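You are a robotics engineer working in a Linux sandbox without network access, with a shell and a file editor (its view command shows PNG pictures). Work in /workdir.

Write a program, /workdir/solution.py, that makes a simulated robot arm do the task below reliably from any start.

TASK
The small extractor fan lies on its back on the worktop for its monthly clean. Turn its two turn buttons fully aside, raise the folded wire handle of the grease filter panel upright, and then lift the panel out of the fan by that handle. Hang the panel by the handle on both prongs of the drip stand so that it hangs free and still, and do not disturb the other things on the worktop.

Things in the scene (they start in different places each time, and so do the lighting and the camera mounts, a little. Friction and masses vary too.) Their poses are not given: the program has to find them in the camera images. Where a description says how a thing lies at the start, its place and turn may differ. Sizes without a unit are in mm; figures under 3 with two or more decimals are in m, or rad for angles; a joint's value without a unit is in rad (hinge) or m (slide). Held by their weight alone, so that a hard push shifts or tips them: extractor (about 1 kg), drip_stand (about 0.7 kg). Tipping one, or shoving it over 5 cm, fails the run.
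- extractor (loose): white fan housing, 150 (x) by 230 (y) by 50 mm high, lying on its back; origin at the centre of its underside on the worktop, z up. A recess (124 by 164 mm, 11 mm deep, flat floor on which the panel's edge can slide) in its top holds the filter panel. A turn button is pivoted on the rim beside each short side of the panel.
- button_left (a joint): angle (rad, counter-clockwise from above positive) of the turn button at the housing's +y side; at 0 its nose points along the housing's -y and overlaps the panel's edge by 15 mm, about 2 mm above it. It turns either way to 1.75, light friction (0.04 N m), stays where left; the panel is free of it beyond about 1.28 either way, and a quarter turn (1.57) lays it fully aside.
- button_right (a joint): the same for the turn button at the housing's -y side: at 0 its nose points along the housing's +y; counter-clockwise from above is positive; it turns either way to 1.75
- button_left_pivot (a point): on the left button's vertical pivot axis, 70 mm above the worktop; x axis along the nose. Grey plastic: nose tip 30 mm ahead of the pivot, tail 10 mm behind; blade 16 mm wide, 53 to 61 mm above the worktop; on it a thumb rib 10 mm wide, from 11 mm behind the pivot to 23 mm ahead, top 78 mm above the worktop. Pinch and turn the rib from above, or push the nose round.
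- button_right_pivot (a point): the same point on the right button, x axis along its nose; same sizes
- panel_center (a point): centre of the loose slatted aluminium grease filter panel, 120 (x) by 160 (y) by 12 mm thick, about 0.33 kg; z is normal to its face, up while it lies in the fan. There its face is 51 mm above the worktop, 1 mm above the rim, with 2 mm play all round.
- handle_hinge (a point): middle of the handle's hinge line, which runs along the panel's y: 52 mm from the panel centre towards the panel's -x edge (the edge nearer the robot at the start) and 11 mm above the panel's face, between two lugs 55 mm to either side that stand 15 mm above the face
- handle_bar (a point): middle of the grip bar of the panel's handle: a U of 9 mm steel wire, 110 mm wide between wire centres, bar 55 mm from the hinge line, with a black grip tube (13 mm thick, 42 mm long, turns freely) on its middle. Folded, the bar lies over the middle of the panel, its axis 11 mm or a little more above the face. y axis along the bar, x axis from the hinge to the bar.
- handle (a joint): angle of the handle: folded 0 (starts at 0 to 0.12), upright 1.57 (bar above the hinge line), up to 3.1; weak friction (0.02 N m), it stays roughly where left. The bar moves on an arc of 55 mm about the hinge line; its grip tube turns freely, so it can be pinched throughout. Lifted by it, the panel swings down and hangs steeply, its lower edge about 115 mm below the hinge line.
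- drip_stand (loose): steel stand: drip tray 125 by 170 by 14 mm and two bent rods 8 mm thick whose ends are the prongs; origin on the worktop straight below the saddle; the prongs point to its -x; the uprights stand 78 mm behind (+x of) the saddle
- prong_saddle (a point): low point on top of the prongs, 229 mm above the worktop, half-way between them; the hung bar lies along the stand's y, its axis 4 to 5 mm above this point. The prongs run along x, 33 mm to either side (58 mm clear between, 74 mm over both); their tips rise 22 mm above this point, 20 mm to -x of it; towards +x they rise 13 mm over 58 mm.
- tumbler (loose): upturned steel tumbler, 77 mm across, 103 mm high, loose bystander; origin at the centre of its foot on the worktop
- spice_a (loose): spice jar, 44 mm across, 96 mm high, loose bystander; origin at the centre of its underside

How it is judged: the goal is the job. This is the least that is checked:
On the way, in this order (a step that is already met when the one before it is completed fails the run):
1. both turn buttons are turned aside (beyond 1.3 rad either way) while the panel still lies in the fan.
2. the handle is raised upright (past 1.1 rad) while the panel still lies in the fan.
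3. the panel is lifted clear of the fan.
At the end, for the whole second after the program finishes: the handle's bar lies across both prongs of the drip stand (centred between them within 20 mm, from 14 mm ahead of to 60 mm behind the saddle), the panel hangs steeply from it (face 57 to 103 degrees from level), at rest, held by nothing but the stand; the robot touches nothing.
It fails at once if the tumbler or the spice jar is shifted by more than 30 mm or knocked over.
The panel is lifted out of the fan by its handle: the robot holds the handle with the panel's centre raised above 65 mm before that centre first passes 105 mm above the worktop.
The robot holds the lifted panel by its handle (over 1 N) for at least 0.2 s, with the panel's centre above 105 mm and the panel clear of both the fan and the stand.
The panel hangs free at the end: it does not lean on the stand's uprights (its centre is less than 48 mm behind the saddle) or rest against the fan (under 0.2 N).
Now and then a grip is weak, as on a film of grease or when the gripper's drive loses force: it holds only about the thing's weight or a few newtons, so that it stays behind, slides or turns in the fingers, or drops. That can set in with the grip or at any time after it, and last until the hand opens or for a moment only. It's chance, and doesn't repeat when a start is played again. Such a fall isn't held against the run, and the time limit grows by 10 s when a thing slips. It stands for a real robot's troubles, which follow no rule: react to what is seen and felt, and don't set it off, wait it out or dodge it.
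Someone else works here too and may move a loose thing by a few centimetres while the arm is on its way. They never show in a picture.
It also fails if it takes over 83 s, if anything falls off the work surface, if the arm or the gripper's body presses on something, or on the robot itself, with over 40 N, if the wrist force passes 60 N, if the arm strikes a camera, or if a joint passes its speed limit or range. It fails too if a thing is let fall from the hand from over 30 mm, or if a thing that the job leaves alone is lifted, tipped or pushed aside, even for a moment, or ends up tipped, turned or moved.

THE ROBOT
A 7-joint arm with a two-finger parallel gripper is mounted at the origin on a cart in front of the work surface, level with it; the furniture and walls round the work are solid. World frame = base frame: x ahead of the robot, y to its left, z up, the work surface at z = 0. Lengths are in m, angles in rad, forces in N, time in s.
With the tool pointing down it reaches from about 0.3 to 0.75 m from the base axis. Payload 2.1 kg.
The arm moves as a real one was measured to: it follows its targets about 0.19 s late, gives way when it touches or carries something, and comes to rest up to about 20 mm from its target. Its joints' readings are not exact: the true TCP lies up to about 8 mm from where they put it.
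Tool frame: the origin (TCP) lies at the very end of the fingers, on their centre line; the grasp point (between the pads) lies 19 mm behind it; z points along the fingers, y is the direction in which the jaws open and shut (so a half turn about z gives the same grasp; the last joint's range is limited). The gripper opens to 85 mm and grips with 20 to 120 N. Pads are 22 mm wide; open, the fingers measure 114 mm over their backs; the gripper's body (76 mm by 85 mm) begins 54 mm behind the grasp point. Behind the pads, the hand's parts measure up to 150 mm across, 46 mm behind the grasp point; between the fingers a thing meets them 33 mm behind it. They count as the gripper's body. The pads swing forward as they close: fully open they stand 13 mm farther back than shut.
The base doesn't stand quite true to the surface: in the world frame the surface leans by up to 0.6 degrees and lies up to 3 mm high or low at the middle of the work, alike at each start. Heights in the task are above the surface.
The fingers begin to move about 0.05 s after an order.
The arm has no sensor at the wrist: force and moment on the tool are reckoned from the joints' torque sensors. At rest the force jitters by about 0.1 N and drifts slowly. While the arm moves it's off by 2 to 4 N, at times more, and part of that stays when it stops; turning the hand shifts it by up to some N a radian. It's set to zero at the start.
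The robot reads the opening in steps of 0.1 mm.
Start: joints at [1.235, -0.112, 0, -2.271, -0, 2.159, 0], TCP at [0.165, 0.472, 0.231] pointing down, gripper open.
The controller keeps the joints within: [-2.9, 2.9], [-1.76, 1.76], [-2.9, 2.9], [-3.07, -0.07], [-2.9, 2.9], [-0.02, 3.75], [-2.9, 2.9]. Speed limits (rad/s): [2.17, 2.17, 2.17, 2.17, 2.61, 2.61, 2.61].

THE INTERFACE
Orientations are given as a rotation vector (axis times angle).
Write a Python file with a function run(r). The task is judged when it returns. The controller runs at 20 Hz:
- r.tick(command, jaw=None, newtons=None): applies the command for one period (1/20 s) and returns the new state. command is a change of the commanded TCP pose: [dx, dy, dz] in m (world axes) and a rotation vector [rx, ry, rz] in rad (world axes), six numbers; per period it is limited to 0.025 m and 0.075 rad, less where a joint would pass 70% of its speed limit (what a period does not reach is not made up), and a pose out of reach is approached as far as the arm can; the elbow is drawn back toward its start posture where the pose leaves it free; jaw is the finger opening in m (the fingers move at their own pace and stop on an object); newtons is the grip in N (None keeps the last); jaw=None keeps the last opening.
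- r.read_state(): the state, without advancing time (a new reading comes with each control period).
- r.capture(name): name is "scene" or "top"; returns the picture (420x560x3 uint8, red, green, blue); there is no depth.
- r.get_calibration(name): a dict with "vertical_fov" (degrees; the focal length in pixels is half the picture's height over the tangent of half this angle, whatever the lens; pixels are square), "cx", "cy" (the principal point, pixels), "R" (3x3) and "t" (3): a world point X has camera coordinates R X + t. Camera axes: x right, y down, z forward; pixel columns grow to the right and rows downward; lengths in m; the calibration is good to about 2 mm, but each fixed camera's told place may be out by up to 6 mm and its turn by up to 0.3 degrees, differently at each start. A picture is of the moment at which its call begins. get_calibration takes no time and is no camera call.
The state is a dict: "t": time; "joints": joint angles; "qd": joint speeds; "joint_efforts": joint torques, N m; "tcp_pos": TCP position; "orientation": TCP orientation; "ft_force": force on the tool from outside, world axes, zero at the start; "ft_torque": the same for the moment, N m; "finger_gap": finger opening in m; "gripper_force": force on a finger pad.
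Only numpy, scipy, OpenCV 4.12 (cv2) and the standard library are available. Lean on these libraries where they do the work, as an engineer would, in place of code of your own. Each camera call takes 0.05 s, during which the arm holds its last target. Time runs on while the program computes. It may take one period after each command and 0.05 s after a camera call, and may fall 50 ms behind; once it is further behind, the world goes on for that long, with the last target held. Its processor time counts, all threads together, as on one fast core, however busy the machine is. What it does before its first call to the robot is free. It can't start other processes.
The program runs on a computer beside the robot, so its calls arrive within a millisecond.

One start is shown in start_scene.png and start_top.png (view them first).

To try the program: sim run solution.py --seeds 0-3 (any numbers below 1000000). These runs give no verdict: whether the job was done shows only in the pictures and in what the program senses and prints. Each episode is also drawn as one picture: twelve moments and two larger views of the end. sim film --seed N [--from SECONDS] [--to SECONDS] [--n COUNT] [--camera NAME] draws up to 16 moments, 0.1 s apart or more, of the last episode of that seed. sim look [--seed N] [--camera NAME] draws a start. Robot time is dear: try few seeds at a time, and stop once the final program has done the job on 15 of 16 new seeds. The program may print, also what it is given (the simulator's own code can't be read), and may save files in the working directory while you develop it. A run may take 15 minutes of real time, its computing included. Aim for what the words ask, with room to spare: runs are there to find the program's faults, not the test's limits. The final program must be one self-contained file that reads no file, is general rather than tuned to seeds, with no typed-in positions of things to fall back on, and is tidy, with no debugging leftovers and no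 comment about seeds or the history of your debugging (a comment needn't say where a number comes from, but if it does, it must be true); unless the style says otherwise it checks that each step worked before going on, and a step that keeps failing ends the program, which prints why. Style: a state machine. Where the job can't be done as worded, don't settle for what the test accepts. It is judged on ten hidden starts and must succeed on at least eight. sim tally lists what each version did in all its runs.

View /workdir/start_scene.png

View /workdir/start_top.png

```bash
cd /workdir; ls -la; sim --help; sim run --help; sim film --help; sim look --help; nproc; python3 -c "import scipy,numpy,cv2;print(scipy.__version__,numpy.__version__,cv2.__version__)"
```

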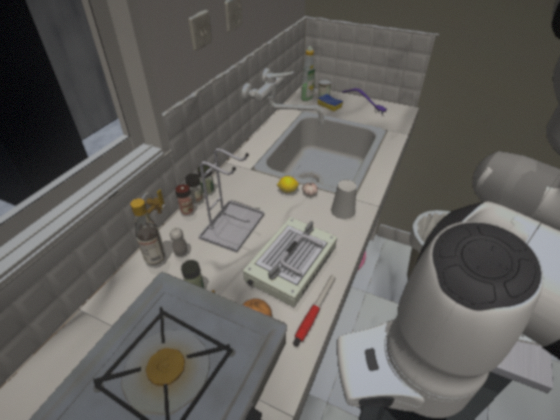

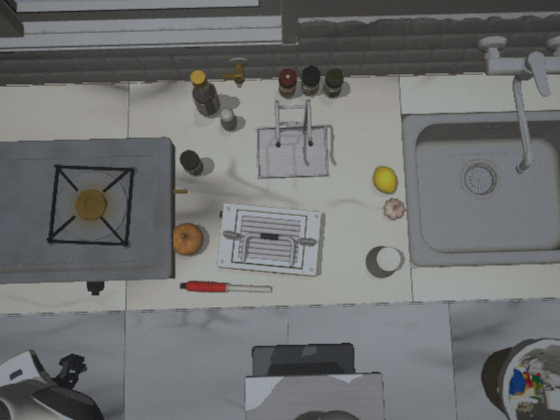

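```text
total 664
drwxr-xr-x  3 agent agent   4096 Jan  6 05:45 .
drwxr-xr-x 23 root  root    4096 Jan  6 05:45 ..
drwxr-xr-x  2 agent agent   4096 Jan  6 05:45 pics
-rw-r--r--  1 agent agent 316538 Jan  1  1970 start_scene.png
-rw-r--r--  1 agent agent 346321 Jan  1  1970 start_top.png
usage: sim [-h] {run,look,film,tally} ...

positional arguments:
  {run,look,film,tally}

options:
  -h, --help            show this help message and exit
usage: sim run [-h] [--seeds SEEDS] [--film] program

positional arguments:
  program

options:
  -h, --help     show this help message and exit
  --seeds SEEDS
  --film
usage: sim film [-h] [--seed SEED] [--from START] [--to STOP] [--n N]
                [--camera CAMERA]

options:
  -h, --help       show this help message and exit
  --seed SEED
  --from START
  --to STOP
  --n N
  --camera CAMERA
usage: sim look [-h] [--seed SEED] [--camera CAMERA]

options:
  -h, --help       show this help message and exit
  --seed SEED
  --camera CAMERA
4
1.16.1 2.3.5 4.12.0
```

```bash
cd /workdir; mkdir -p data dev; cat > dev/grab.py <<'E'
import numpy as np, cv2, pickle, time, os
def run(r):
    d={}
    d['state']=r.read_state()
    for n in ('scene','top'):
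        d[n]=[r.capture(n) for i in range(3)]
        d['cal_'+n]=r.get_calibration(n)
    k=len([f for f in os.listdir('/workdir/data') if f.startswith('g')])
    tag='%.5f'%d['cal_top']['t'][0]
    pickle.dump(d,open('/workdir/data/g_%s.pkl'%tag,'wb'))
    print(tag,d['state'],d['cal_scene'],d['cal_top'])
E
time sim run dev/grab.py --seeds 0-3; ls data pics; sim look --seed 1
```

```text
seed 0: ran (1.6 s)
  peaks (forces smoothed over 0.04 s; joint_speed as a share of its limit): {'wrist_N': 0.06, 'joint_speed': 0.0}
  printed:
    0.06729 {'t': 0.0, 'joints': array([ 1.23498714e+00, -1.06950918e-01,  2.42828555e-05, -2.27009239e+00,
           -1.02530155e-07,  2.15934391e+00,  2.38311159e-05]), 'qd': array([-1.37593149e-03, -7.29727529e-04, -1.08011023e-03, -4.64094957e-04,
            7.78473045e-04,  2.24345213e-03,  5.56243103e-06]), 'joint_efforts': array([ 1.07199266e-01, -2.69609069e+01,  1.45780732e-02,  2.27087568e+01,
            5.78901014e-01,  2.53629581e+00, -9.52447085e-02]), 'tcp_pos': array([0.16471293, 0.47195387, 0.22932335]), 'orientation': array([ 2.55964376,  1.81768535, -0.00485769]), 'ft_force': array([0., 0., 0.]), 'ft_torque': array([-0.00175252, -0.0011336 , -0.00263607]), 'gripper_force': 0.0, 'finger_gap': 0.085408} {'vertical_fov': 58.52526359144607, 'cx': 278.8148831106705, 'cy': 206.01645283007414, 'R': array([[-0.92370211, -0.38245713, -0.02238216],
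           [-0.2339171 ,  0.60929121, -0.75765891],
           [ 0.3034093 , -0.69461556, -0.65226683]]), 't': array([0.49048103, 0.20662507, 0.88441691])} {'vertical_fov': 37.87331568782722, 'cx': 285.02157686358123, 'cy': 203.09165293713534, 'R': array([[ 0.00259114, -0.99999287,  0.0027479 ],
           [-0.98446164, -0.00303336, -0.17557356],
           [ 0.17558065, -0.00225027, -0.98446248]]), 't': array([0.06729388, 0.56223432, 1.36626329])}
seed 1: ran (1.6 s)
  peaks (forces smoothed over 0.04 s; joint_speed as a share of its limit): {'wrist_N': 0.06, 'joint_speed': 0.0}
  printed:
    0.06124 {'t': 0.0, 'joints': array([ 1.23500247e+00, -1.06936867e-01,  2.90046785e-06, -2.27010765e+00,
            4.22868310e-06,  2.15938447e+00, -6.47448315e-06]), 'qd': array([-0.00116591, -0.00019634,  0.00166009,  0.00077841,  0.00095876,
            0.00115325,  0.00041704]), 'joint_efforts': array([ 1.07985116e-01, -2.69550594e+01,  1.73891637e-02,  2.27157176e+01,
            5.84109863e-01,  2.53854165e+00, -9.53362641e-02]), 'tcp_pos': array([0.16471588, 0.47195646, 0.22931296]), 'orientation': array([ 2.55963307,  1.81772006, -0.00484873]), 'ft_force': array([0., 0., 0.]), 'ft_torque': array([ 0.0026013 , -0.00595166,  0.00176086]), 'gripper_force': 0.0, 'finger_gap': 0.085408} {'vertical_fov': 58.52526359144607, 'cx': 278.8148831106705, 'cy': 206.01645283007414, 'R': array([[-0.9005341 , -0.43471807, -0.00765104],
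           [-0.28047888,  0.59428823, -0.75375931],
           [ 0.33221971, -0.67664001, -0.65710605]]), 't': array([0.53201144, 0.22037808, 0.87801802])} {'vertical_fov': 37.87331568782722, 'cx': 285.02157686358123, 'cy': 203.09165293713534, 'R': array([[-0.01913132, -0.99980793,  0.00425352],
           [-0.98829526,  0.01826668, -0.15145565],
           [ 0.15134886, -0.00710128, -0.9884549 ]]), 't': array([0.0612401 , 0.52639934, 1.37549858])}
seed 2: ran (1.6 s)
  peaks (forces smoothed over 0.04 s; joint_speed as a share of its limit): {'wrist_N': 0.06, 'joint_speed': 0.0}
  printed:
    0.07334 {'t': 0.0, 'joints': array([ 1.23502311e+00, -1.06936342e-01,  1.27616441e-05, -2.27009382e+00,
           -1.24525951e-05,  2.15939677e+00,  3.74364081e-06]), 'qd': array([ 9.55647620e-04,  3.76713297e-04,  9.70095739e-04, -1.51117160e-03,
            7.81459704e-04,  4.20406972e-04, -2.69275652e-05]), 'joint_efforts': array([ 1.07093776e-01, -2.69604267e+01,  8.64966212e-03,  2.27086930e+01,
            5.80502990e-01,  2.53669267e+00, -1.01569668e-01]), 'tcp_pos': array([0.16470758, 0.47196921, 0.22932002]), 'orientation': array([ 2.55960843,  1.81775938, -0.00480234]), 'ft_force': array([0., 0., 0.]), 'ft_torque': array([ 0.00065513,  0.00341785, -0.00186149]), 'gripper_force': 0.0, 'finger_gap': 0.085408} {'vertical_fov': 58.52526359144607, 'cx': 278.8148831106705, 'cy': 206.01645283007414, 'R': array([[-0.90659777, -0.42199129, -0.00195839],
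           [-0.27662203,  0.59778118, -0.75242137],
           [ 0.31868596, -0.6816018 , -0.65867917]]), 't': array([0.4936473 , 0.22578638, 0.88377555])} {'vertical_fov': 37.87331568782722, 'cx': 285.02157686358123, 'cy': 203.09165293713534, 'R': array([[-0.02903929, -0.9995512 , -0.00735642],
           [-0.98481124,  0.02986986, -0.17103979],
           [ 0.17118276,  0.00227781, -0.98523666]]), 't': array([0.07333791, 0.54429294, 1.39485611])}
seed 3: ran (1.6 s)
  peaks (forces smoothed over 0.04 s; joint_speed as a share of its limit): {'wrist_N': 0.06, 'joint_speed': 0.0}
  printed:
    0.06353 {'t': 0.0, 'joints': array([ 1.23500824e+00, -1.06939101e-01, -2.55226101e-06, -2.27009556e+00,
            2.48644604e-05,  2.15937639e+00,  8.57838129e-06]), 'qd': array([ 2.05941175e-04,  6.60175748e-04, -1.74063155e-04, -1.17676570e-03,
            8.56214668e-05, -8.10845133e-04, -2.14226551e-04]), 'joint_efforts': array([ 1.13030479e-01, -2.69579297e+01,  1.17025601e-02,  2.27033528e+01,
            5.80350966e-01,  2.54008669e+00, -9.41158728e-02]), 'tcp_pos': array([0.16471309, 0.47196074, 0.22931884]), 'orientation': array([ 2.55967157,  1.81769697, -0.00485685]), 'ft_force': array([0., 0., 0.]), 'ft_torque': array([-0.00173128, -0.00240679, -0.0036804 ]), 'gripper_force': 0.0, 'finger_gap': 0.085408} {'vertical_fov': 58.52526359144607, 'cx': 278.8148831106705, 'cy': 206.01645283007414, 'R': array([[-0.90057314, -0.43450837,  0.01305746],
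           [-0.29459658,  0.58794954, -0.75334467],
           [ 0.31965744, -0.68228866, -0.65749624]]), 't': array([0.5030282 , 0.23641066, 0.89087334])} {'vertical_fov': 37.87331568782722, 'cx': 285.02157686358123, 'cy': 203.09165293713534, 'R': array([[-0.01234747, -0.99991476, -0.00424503],
           [-0.98728503,  0.01286415, -0.15843857],
           [ 0.15847967,  0.00223473, -0.98735971]]), 't': array([0.06353185, 0.54174003, 1.3944033 ])}
4 run
data:
g_0.06124.pkl
g_0.06353.pkl
g_0.06729.pkl
g_0.07334.pkl

pics:
picture: /workdir/pics/look_1.png

real	0m15.546s
user	0m0.022s
sys	0m0.011s
```

View /workdir/pics/look_1.png

```bash
cd /workdir; cat > dev/v.py <<'E'
import pickle,glob,cv2,numpy as np
fs=sorted(glob.glob('data/g_*'))
T=[];S=[]
for f in fs:
    d=pickle.load(open(f,'rb'))
    print(f,np.std(d['top'][0].astype(float)-d['top'][1]),np.std(d['scene'][0].astype(float)-d['scene'][1]))
    for n in('top','scene'):
        c=d['cal_'+n];print(-c['R'].T@c['t'])
    T.append(cv2.resize(d['top'][0][80:300,180:400,::-1],None,fx=4,fy=4,interpolation=cv2.INTER_CUBIC))
    S.append(cv2.resize(d['scene'][0][120:340,160:380,::-1],None,fx=4,fy=4,interpolation=cv2.INTER_CUBIC))
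cv2.imwrite('pics/t.png',np.vstack([np.hstack(T[:2]),np.hstack(T[2:4])]))
cv2.imwrite('pics/s.png',np.vstack([np.hstack(S[:2]),np.hstack(S[2:4])]))
E
python3 dev/v.py; sim tally
```

View /workdir/pics/t.png

View /workdir/pics/s.png

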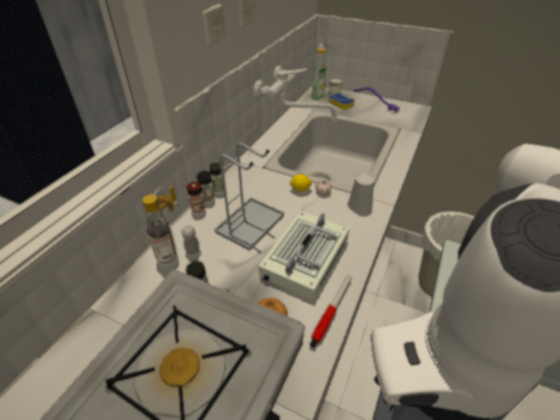

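```text
data/g_0.06124.pkl 2.540248538449664 1.5533365029883854
[0.31322943 0.06138057 1.43908398]
[0.24921095 0.69440901 0.74713342]
data/g_0.06353.pkl 2.525483494155466 1.5725536695067366
[0.3146517  0.05344129 1.46287985]
[0.23788516 0.6874052  0.75727631]
data/g_0.06729.pkl 2.472920797698954 1.369944153662
[0.31343437 0.07207332 1.44356351]
[0.23305118 0.67602288 0.74440517]
data/g_0.07334.pkl 2.534469760619165 1.5345852778101259
[0.29938017 0.05386983 1.46789862]
[0.22835017 0.67572702 0.7529778 ]
version 1, dev/grab.py: 4 runs, on seeds 0-3; peak wrist force 0 N, highest fall 0 mm, largest shift of a thing to be left alone 0 mm
The program as it stands hasn't run.
```

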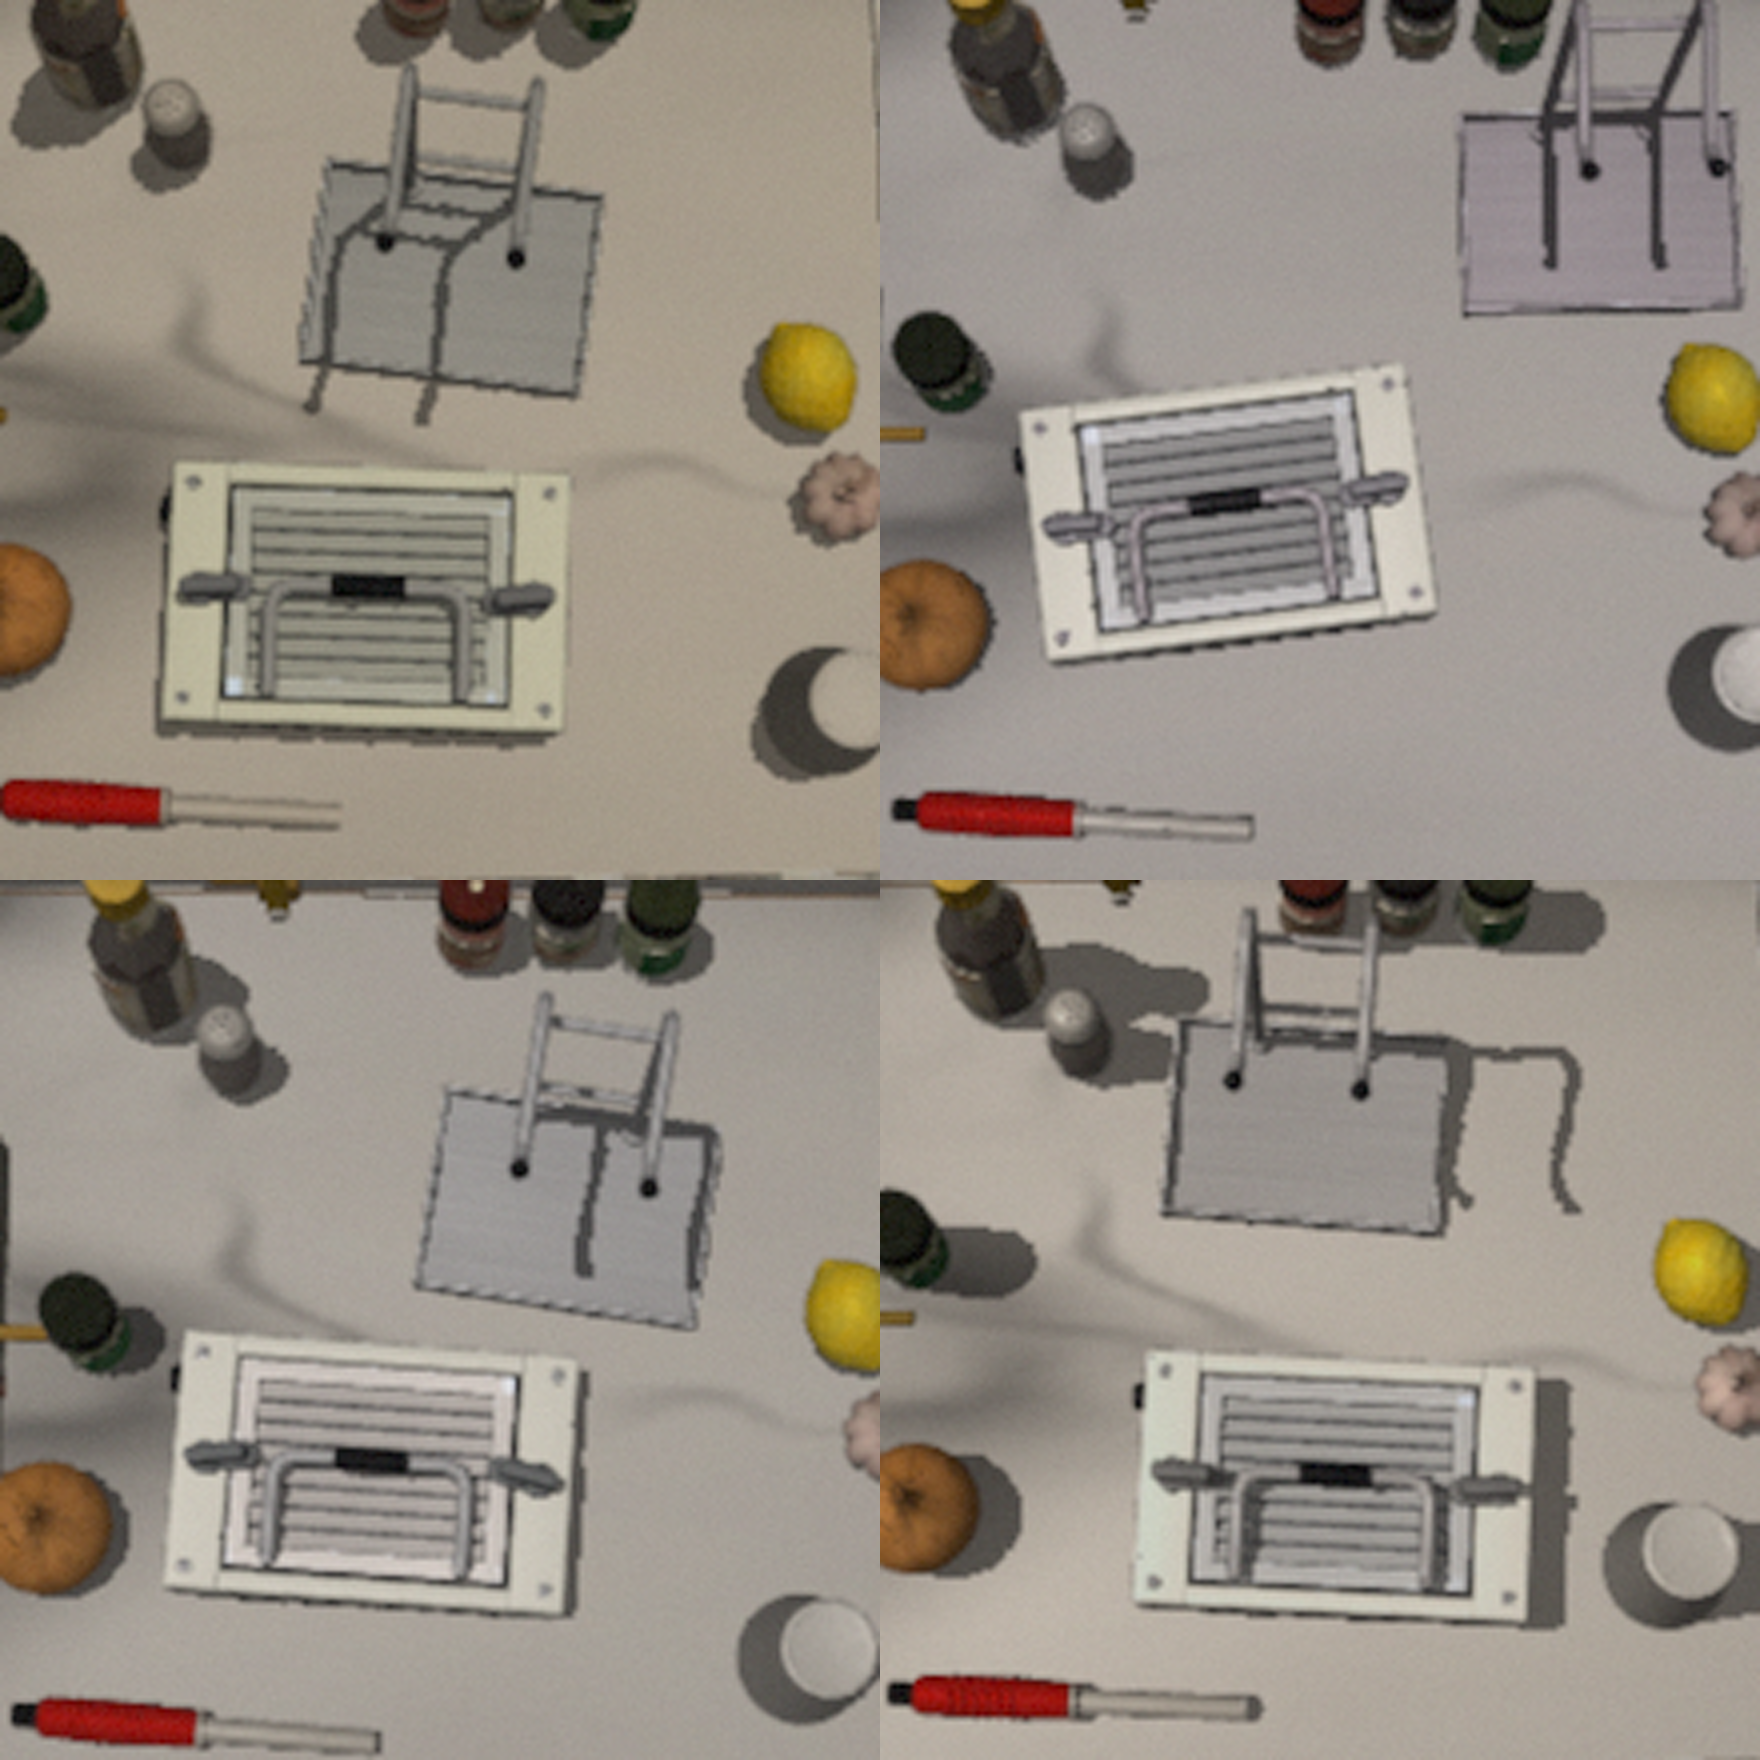

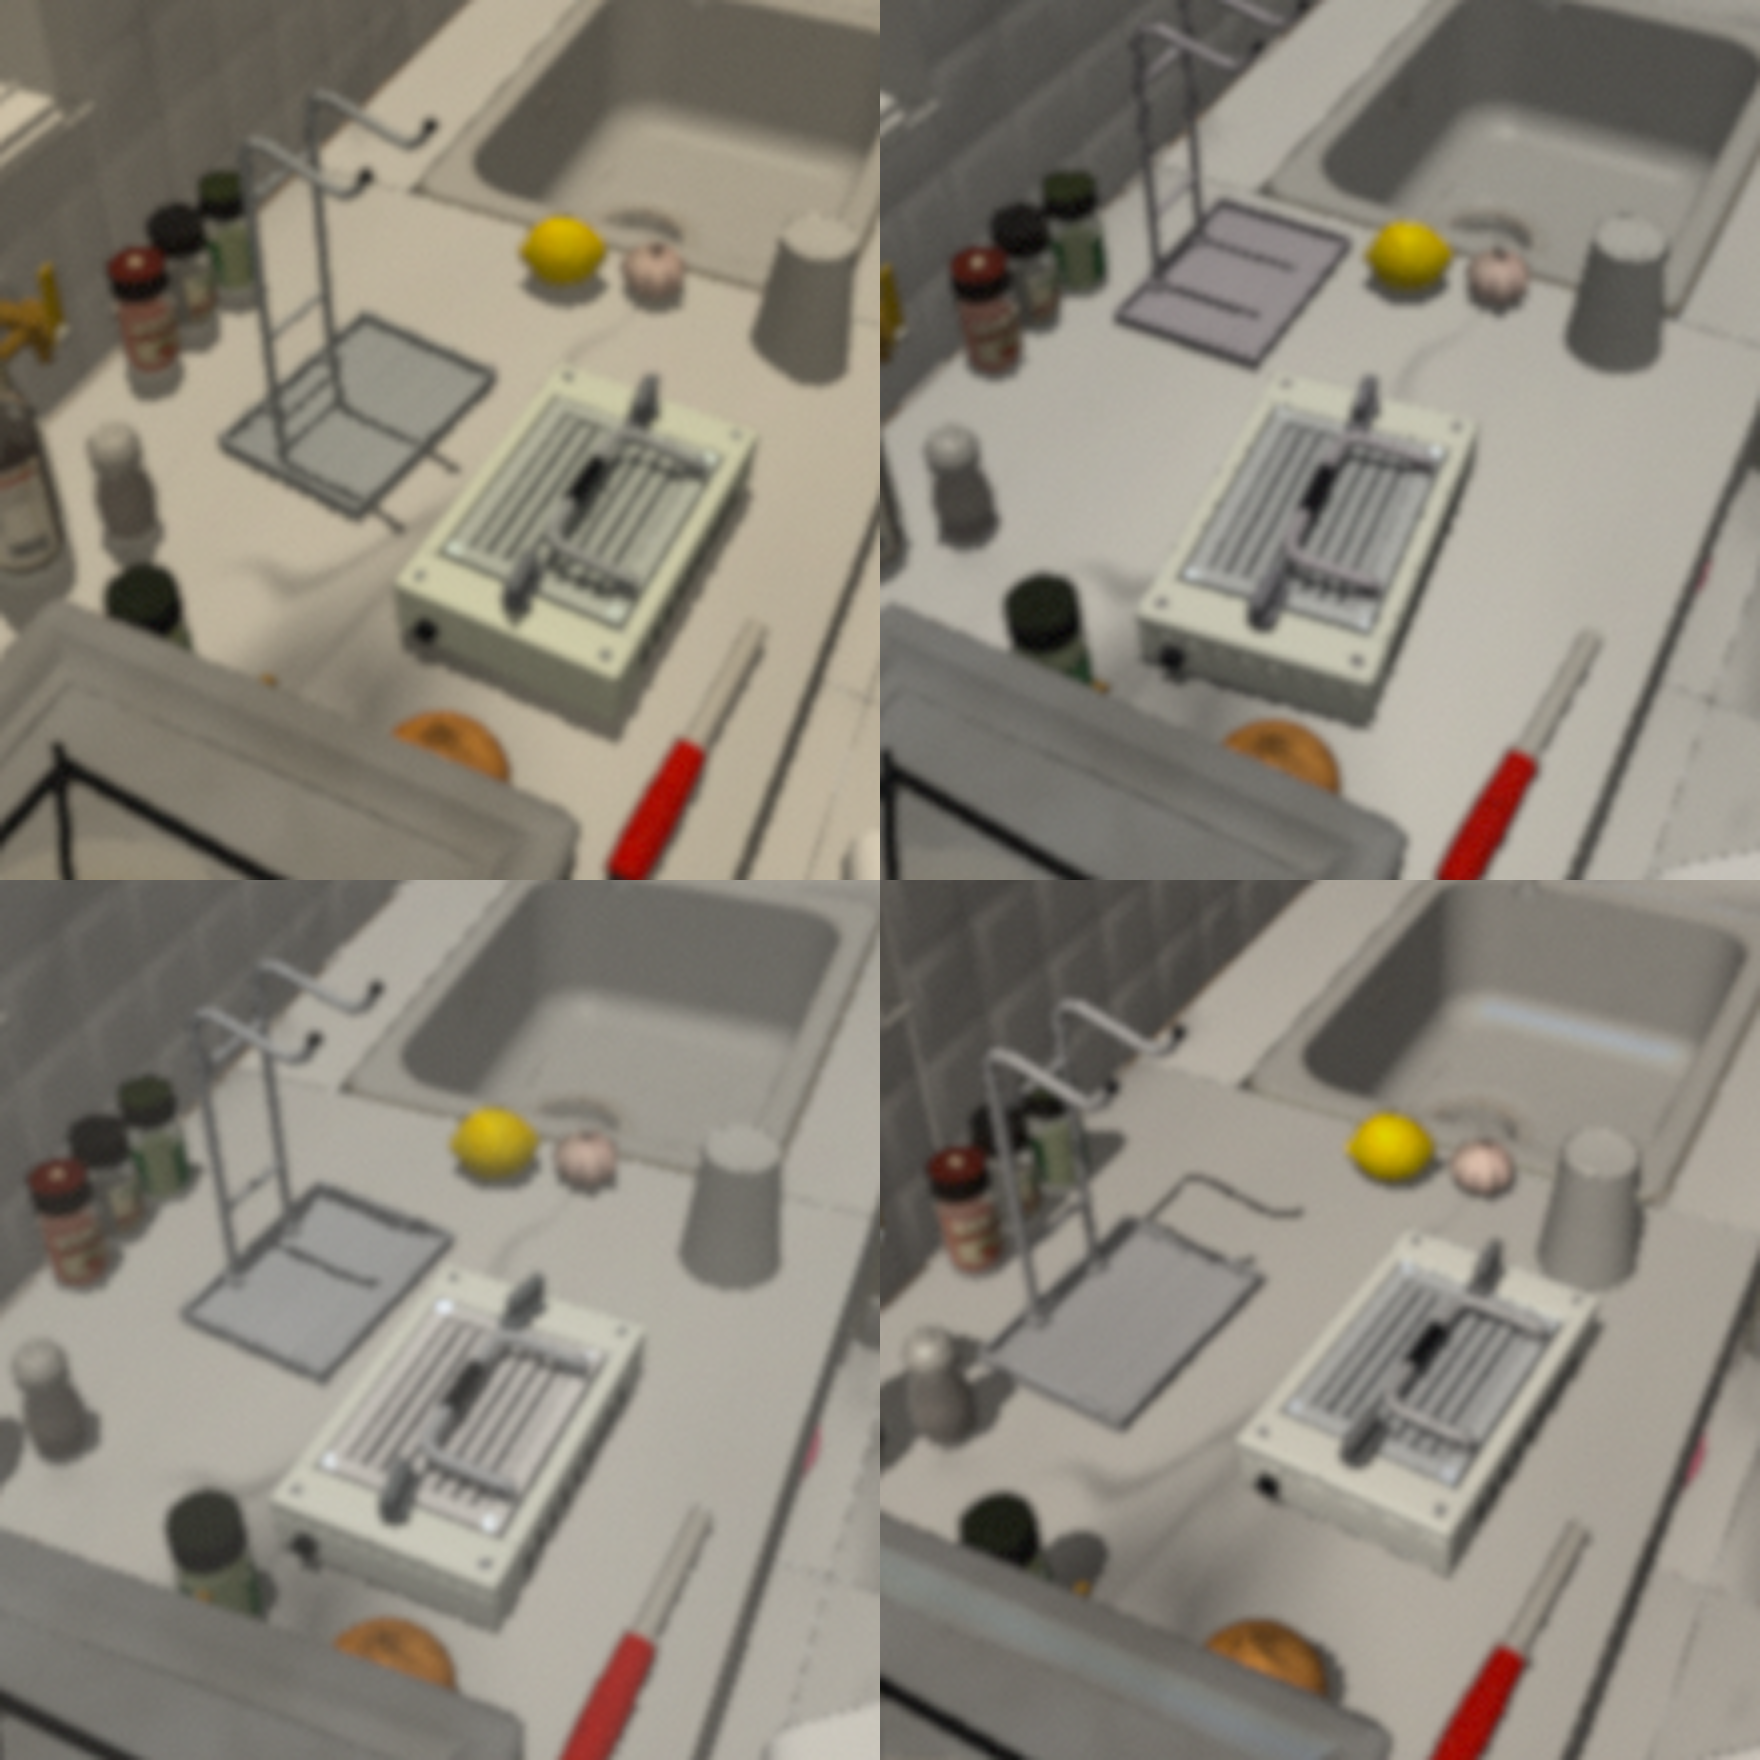

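```bash
cd /workdir; cat > dev/rect.py <<'E'
import pickle,glob,cv2,numpy as np
from scipy import ndimage as ni
fs=sorted(glob.glob('data/g_*'))
def proj(c,X):
    f=210/np.tan(np.radians(c['vertical_fov'])/2);p=X@c['R'].T+c['t']
    return np.stack([f*p[...,0]/p[...,2]+c['cx'],f*p[...,1]/p[...,2]+c['cy']],-1)
def straight(img,p0,p1,w=4):
    g=img.mean(2);p0=np.array(p0,float);p1=np.array(p1,float);d=p1-p0;L=np.linalg.norm(d);d/=L;n=np.array([-d[1],d[0]])
    s=np.arange(0,L);o=np.arange(-w,w+.01,.1)
    P=p0+s[:,None,None]*d+o[None,:,None]*n
    v=ni.map_coordinates(g,[P[...,1],P[...,0]],order=3,mode='nearest')
    v=ni.uniform_filter1d(v,15,0);gr=np.abs(ni.gaussian_filter1d(v,6,1,order=1))
    print(np.round(o[gr.argmax(1)][10::25],1))
out=[]
for f in fs:
    d=pickle.load(open(f,'rb'));row=[]
    for n in('top','scene'):
        im=np.mean(d[n],0).astype(np.float32)
        x=np.arange(.80,.33,-.001);y=np.arange(.30,-.14,-.001)
        X=np.stack(np.broadcast_arrays(x[:,None],y[None],0.05),-1)
        uv=proj(d['cal_'+n],X).astype(np.float32)
        row.append(cv2.remap(im,uv[...,0],uv[...,1],cv2.INTER_CUBIC))
    out.append(np.vstack(row))
cv2.imwrite('pics/r.png',np.hstack(out)[...,::-1])
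d=pickle.load(open('data/g_0.06729.pkl','rb'))
straight(np.mean(d['top'],0),(0,314),(559,297),6)
cv2.imwrite('pics/a.png',np.vstack([cv2.resize(np.mean(d[n],0)[...,::-1]*1.3,None,fx=2.5,fy=2.5,interpolation=cv2.INTER_CUBIC) for n in('top','scene')]))
E
python3 dev/rect.py
```

View /workdir/pics/r.png

View /workdir/pics/a.png

```text
[-4.   0.8  1.5 -1.9  1.1  0.9  1.6  2.5  3.2  4.   4.6  4.8  5.5 -3.3
 -3.3  2.4  5.  -3.5 -4.1  3.3 -1.9 -3.5]
[ WARN:0@0.509] global loadsave.cpp:1063 imwrite_ Unsupported depth image for selected encoder is fallbacked to CV_8U.
```

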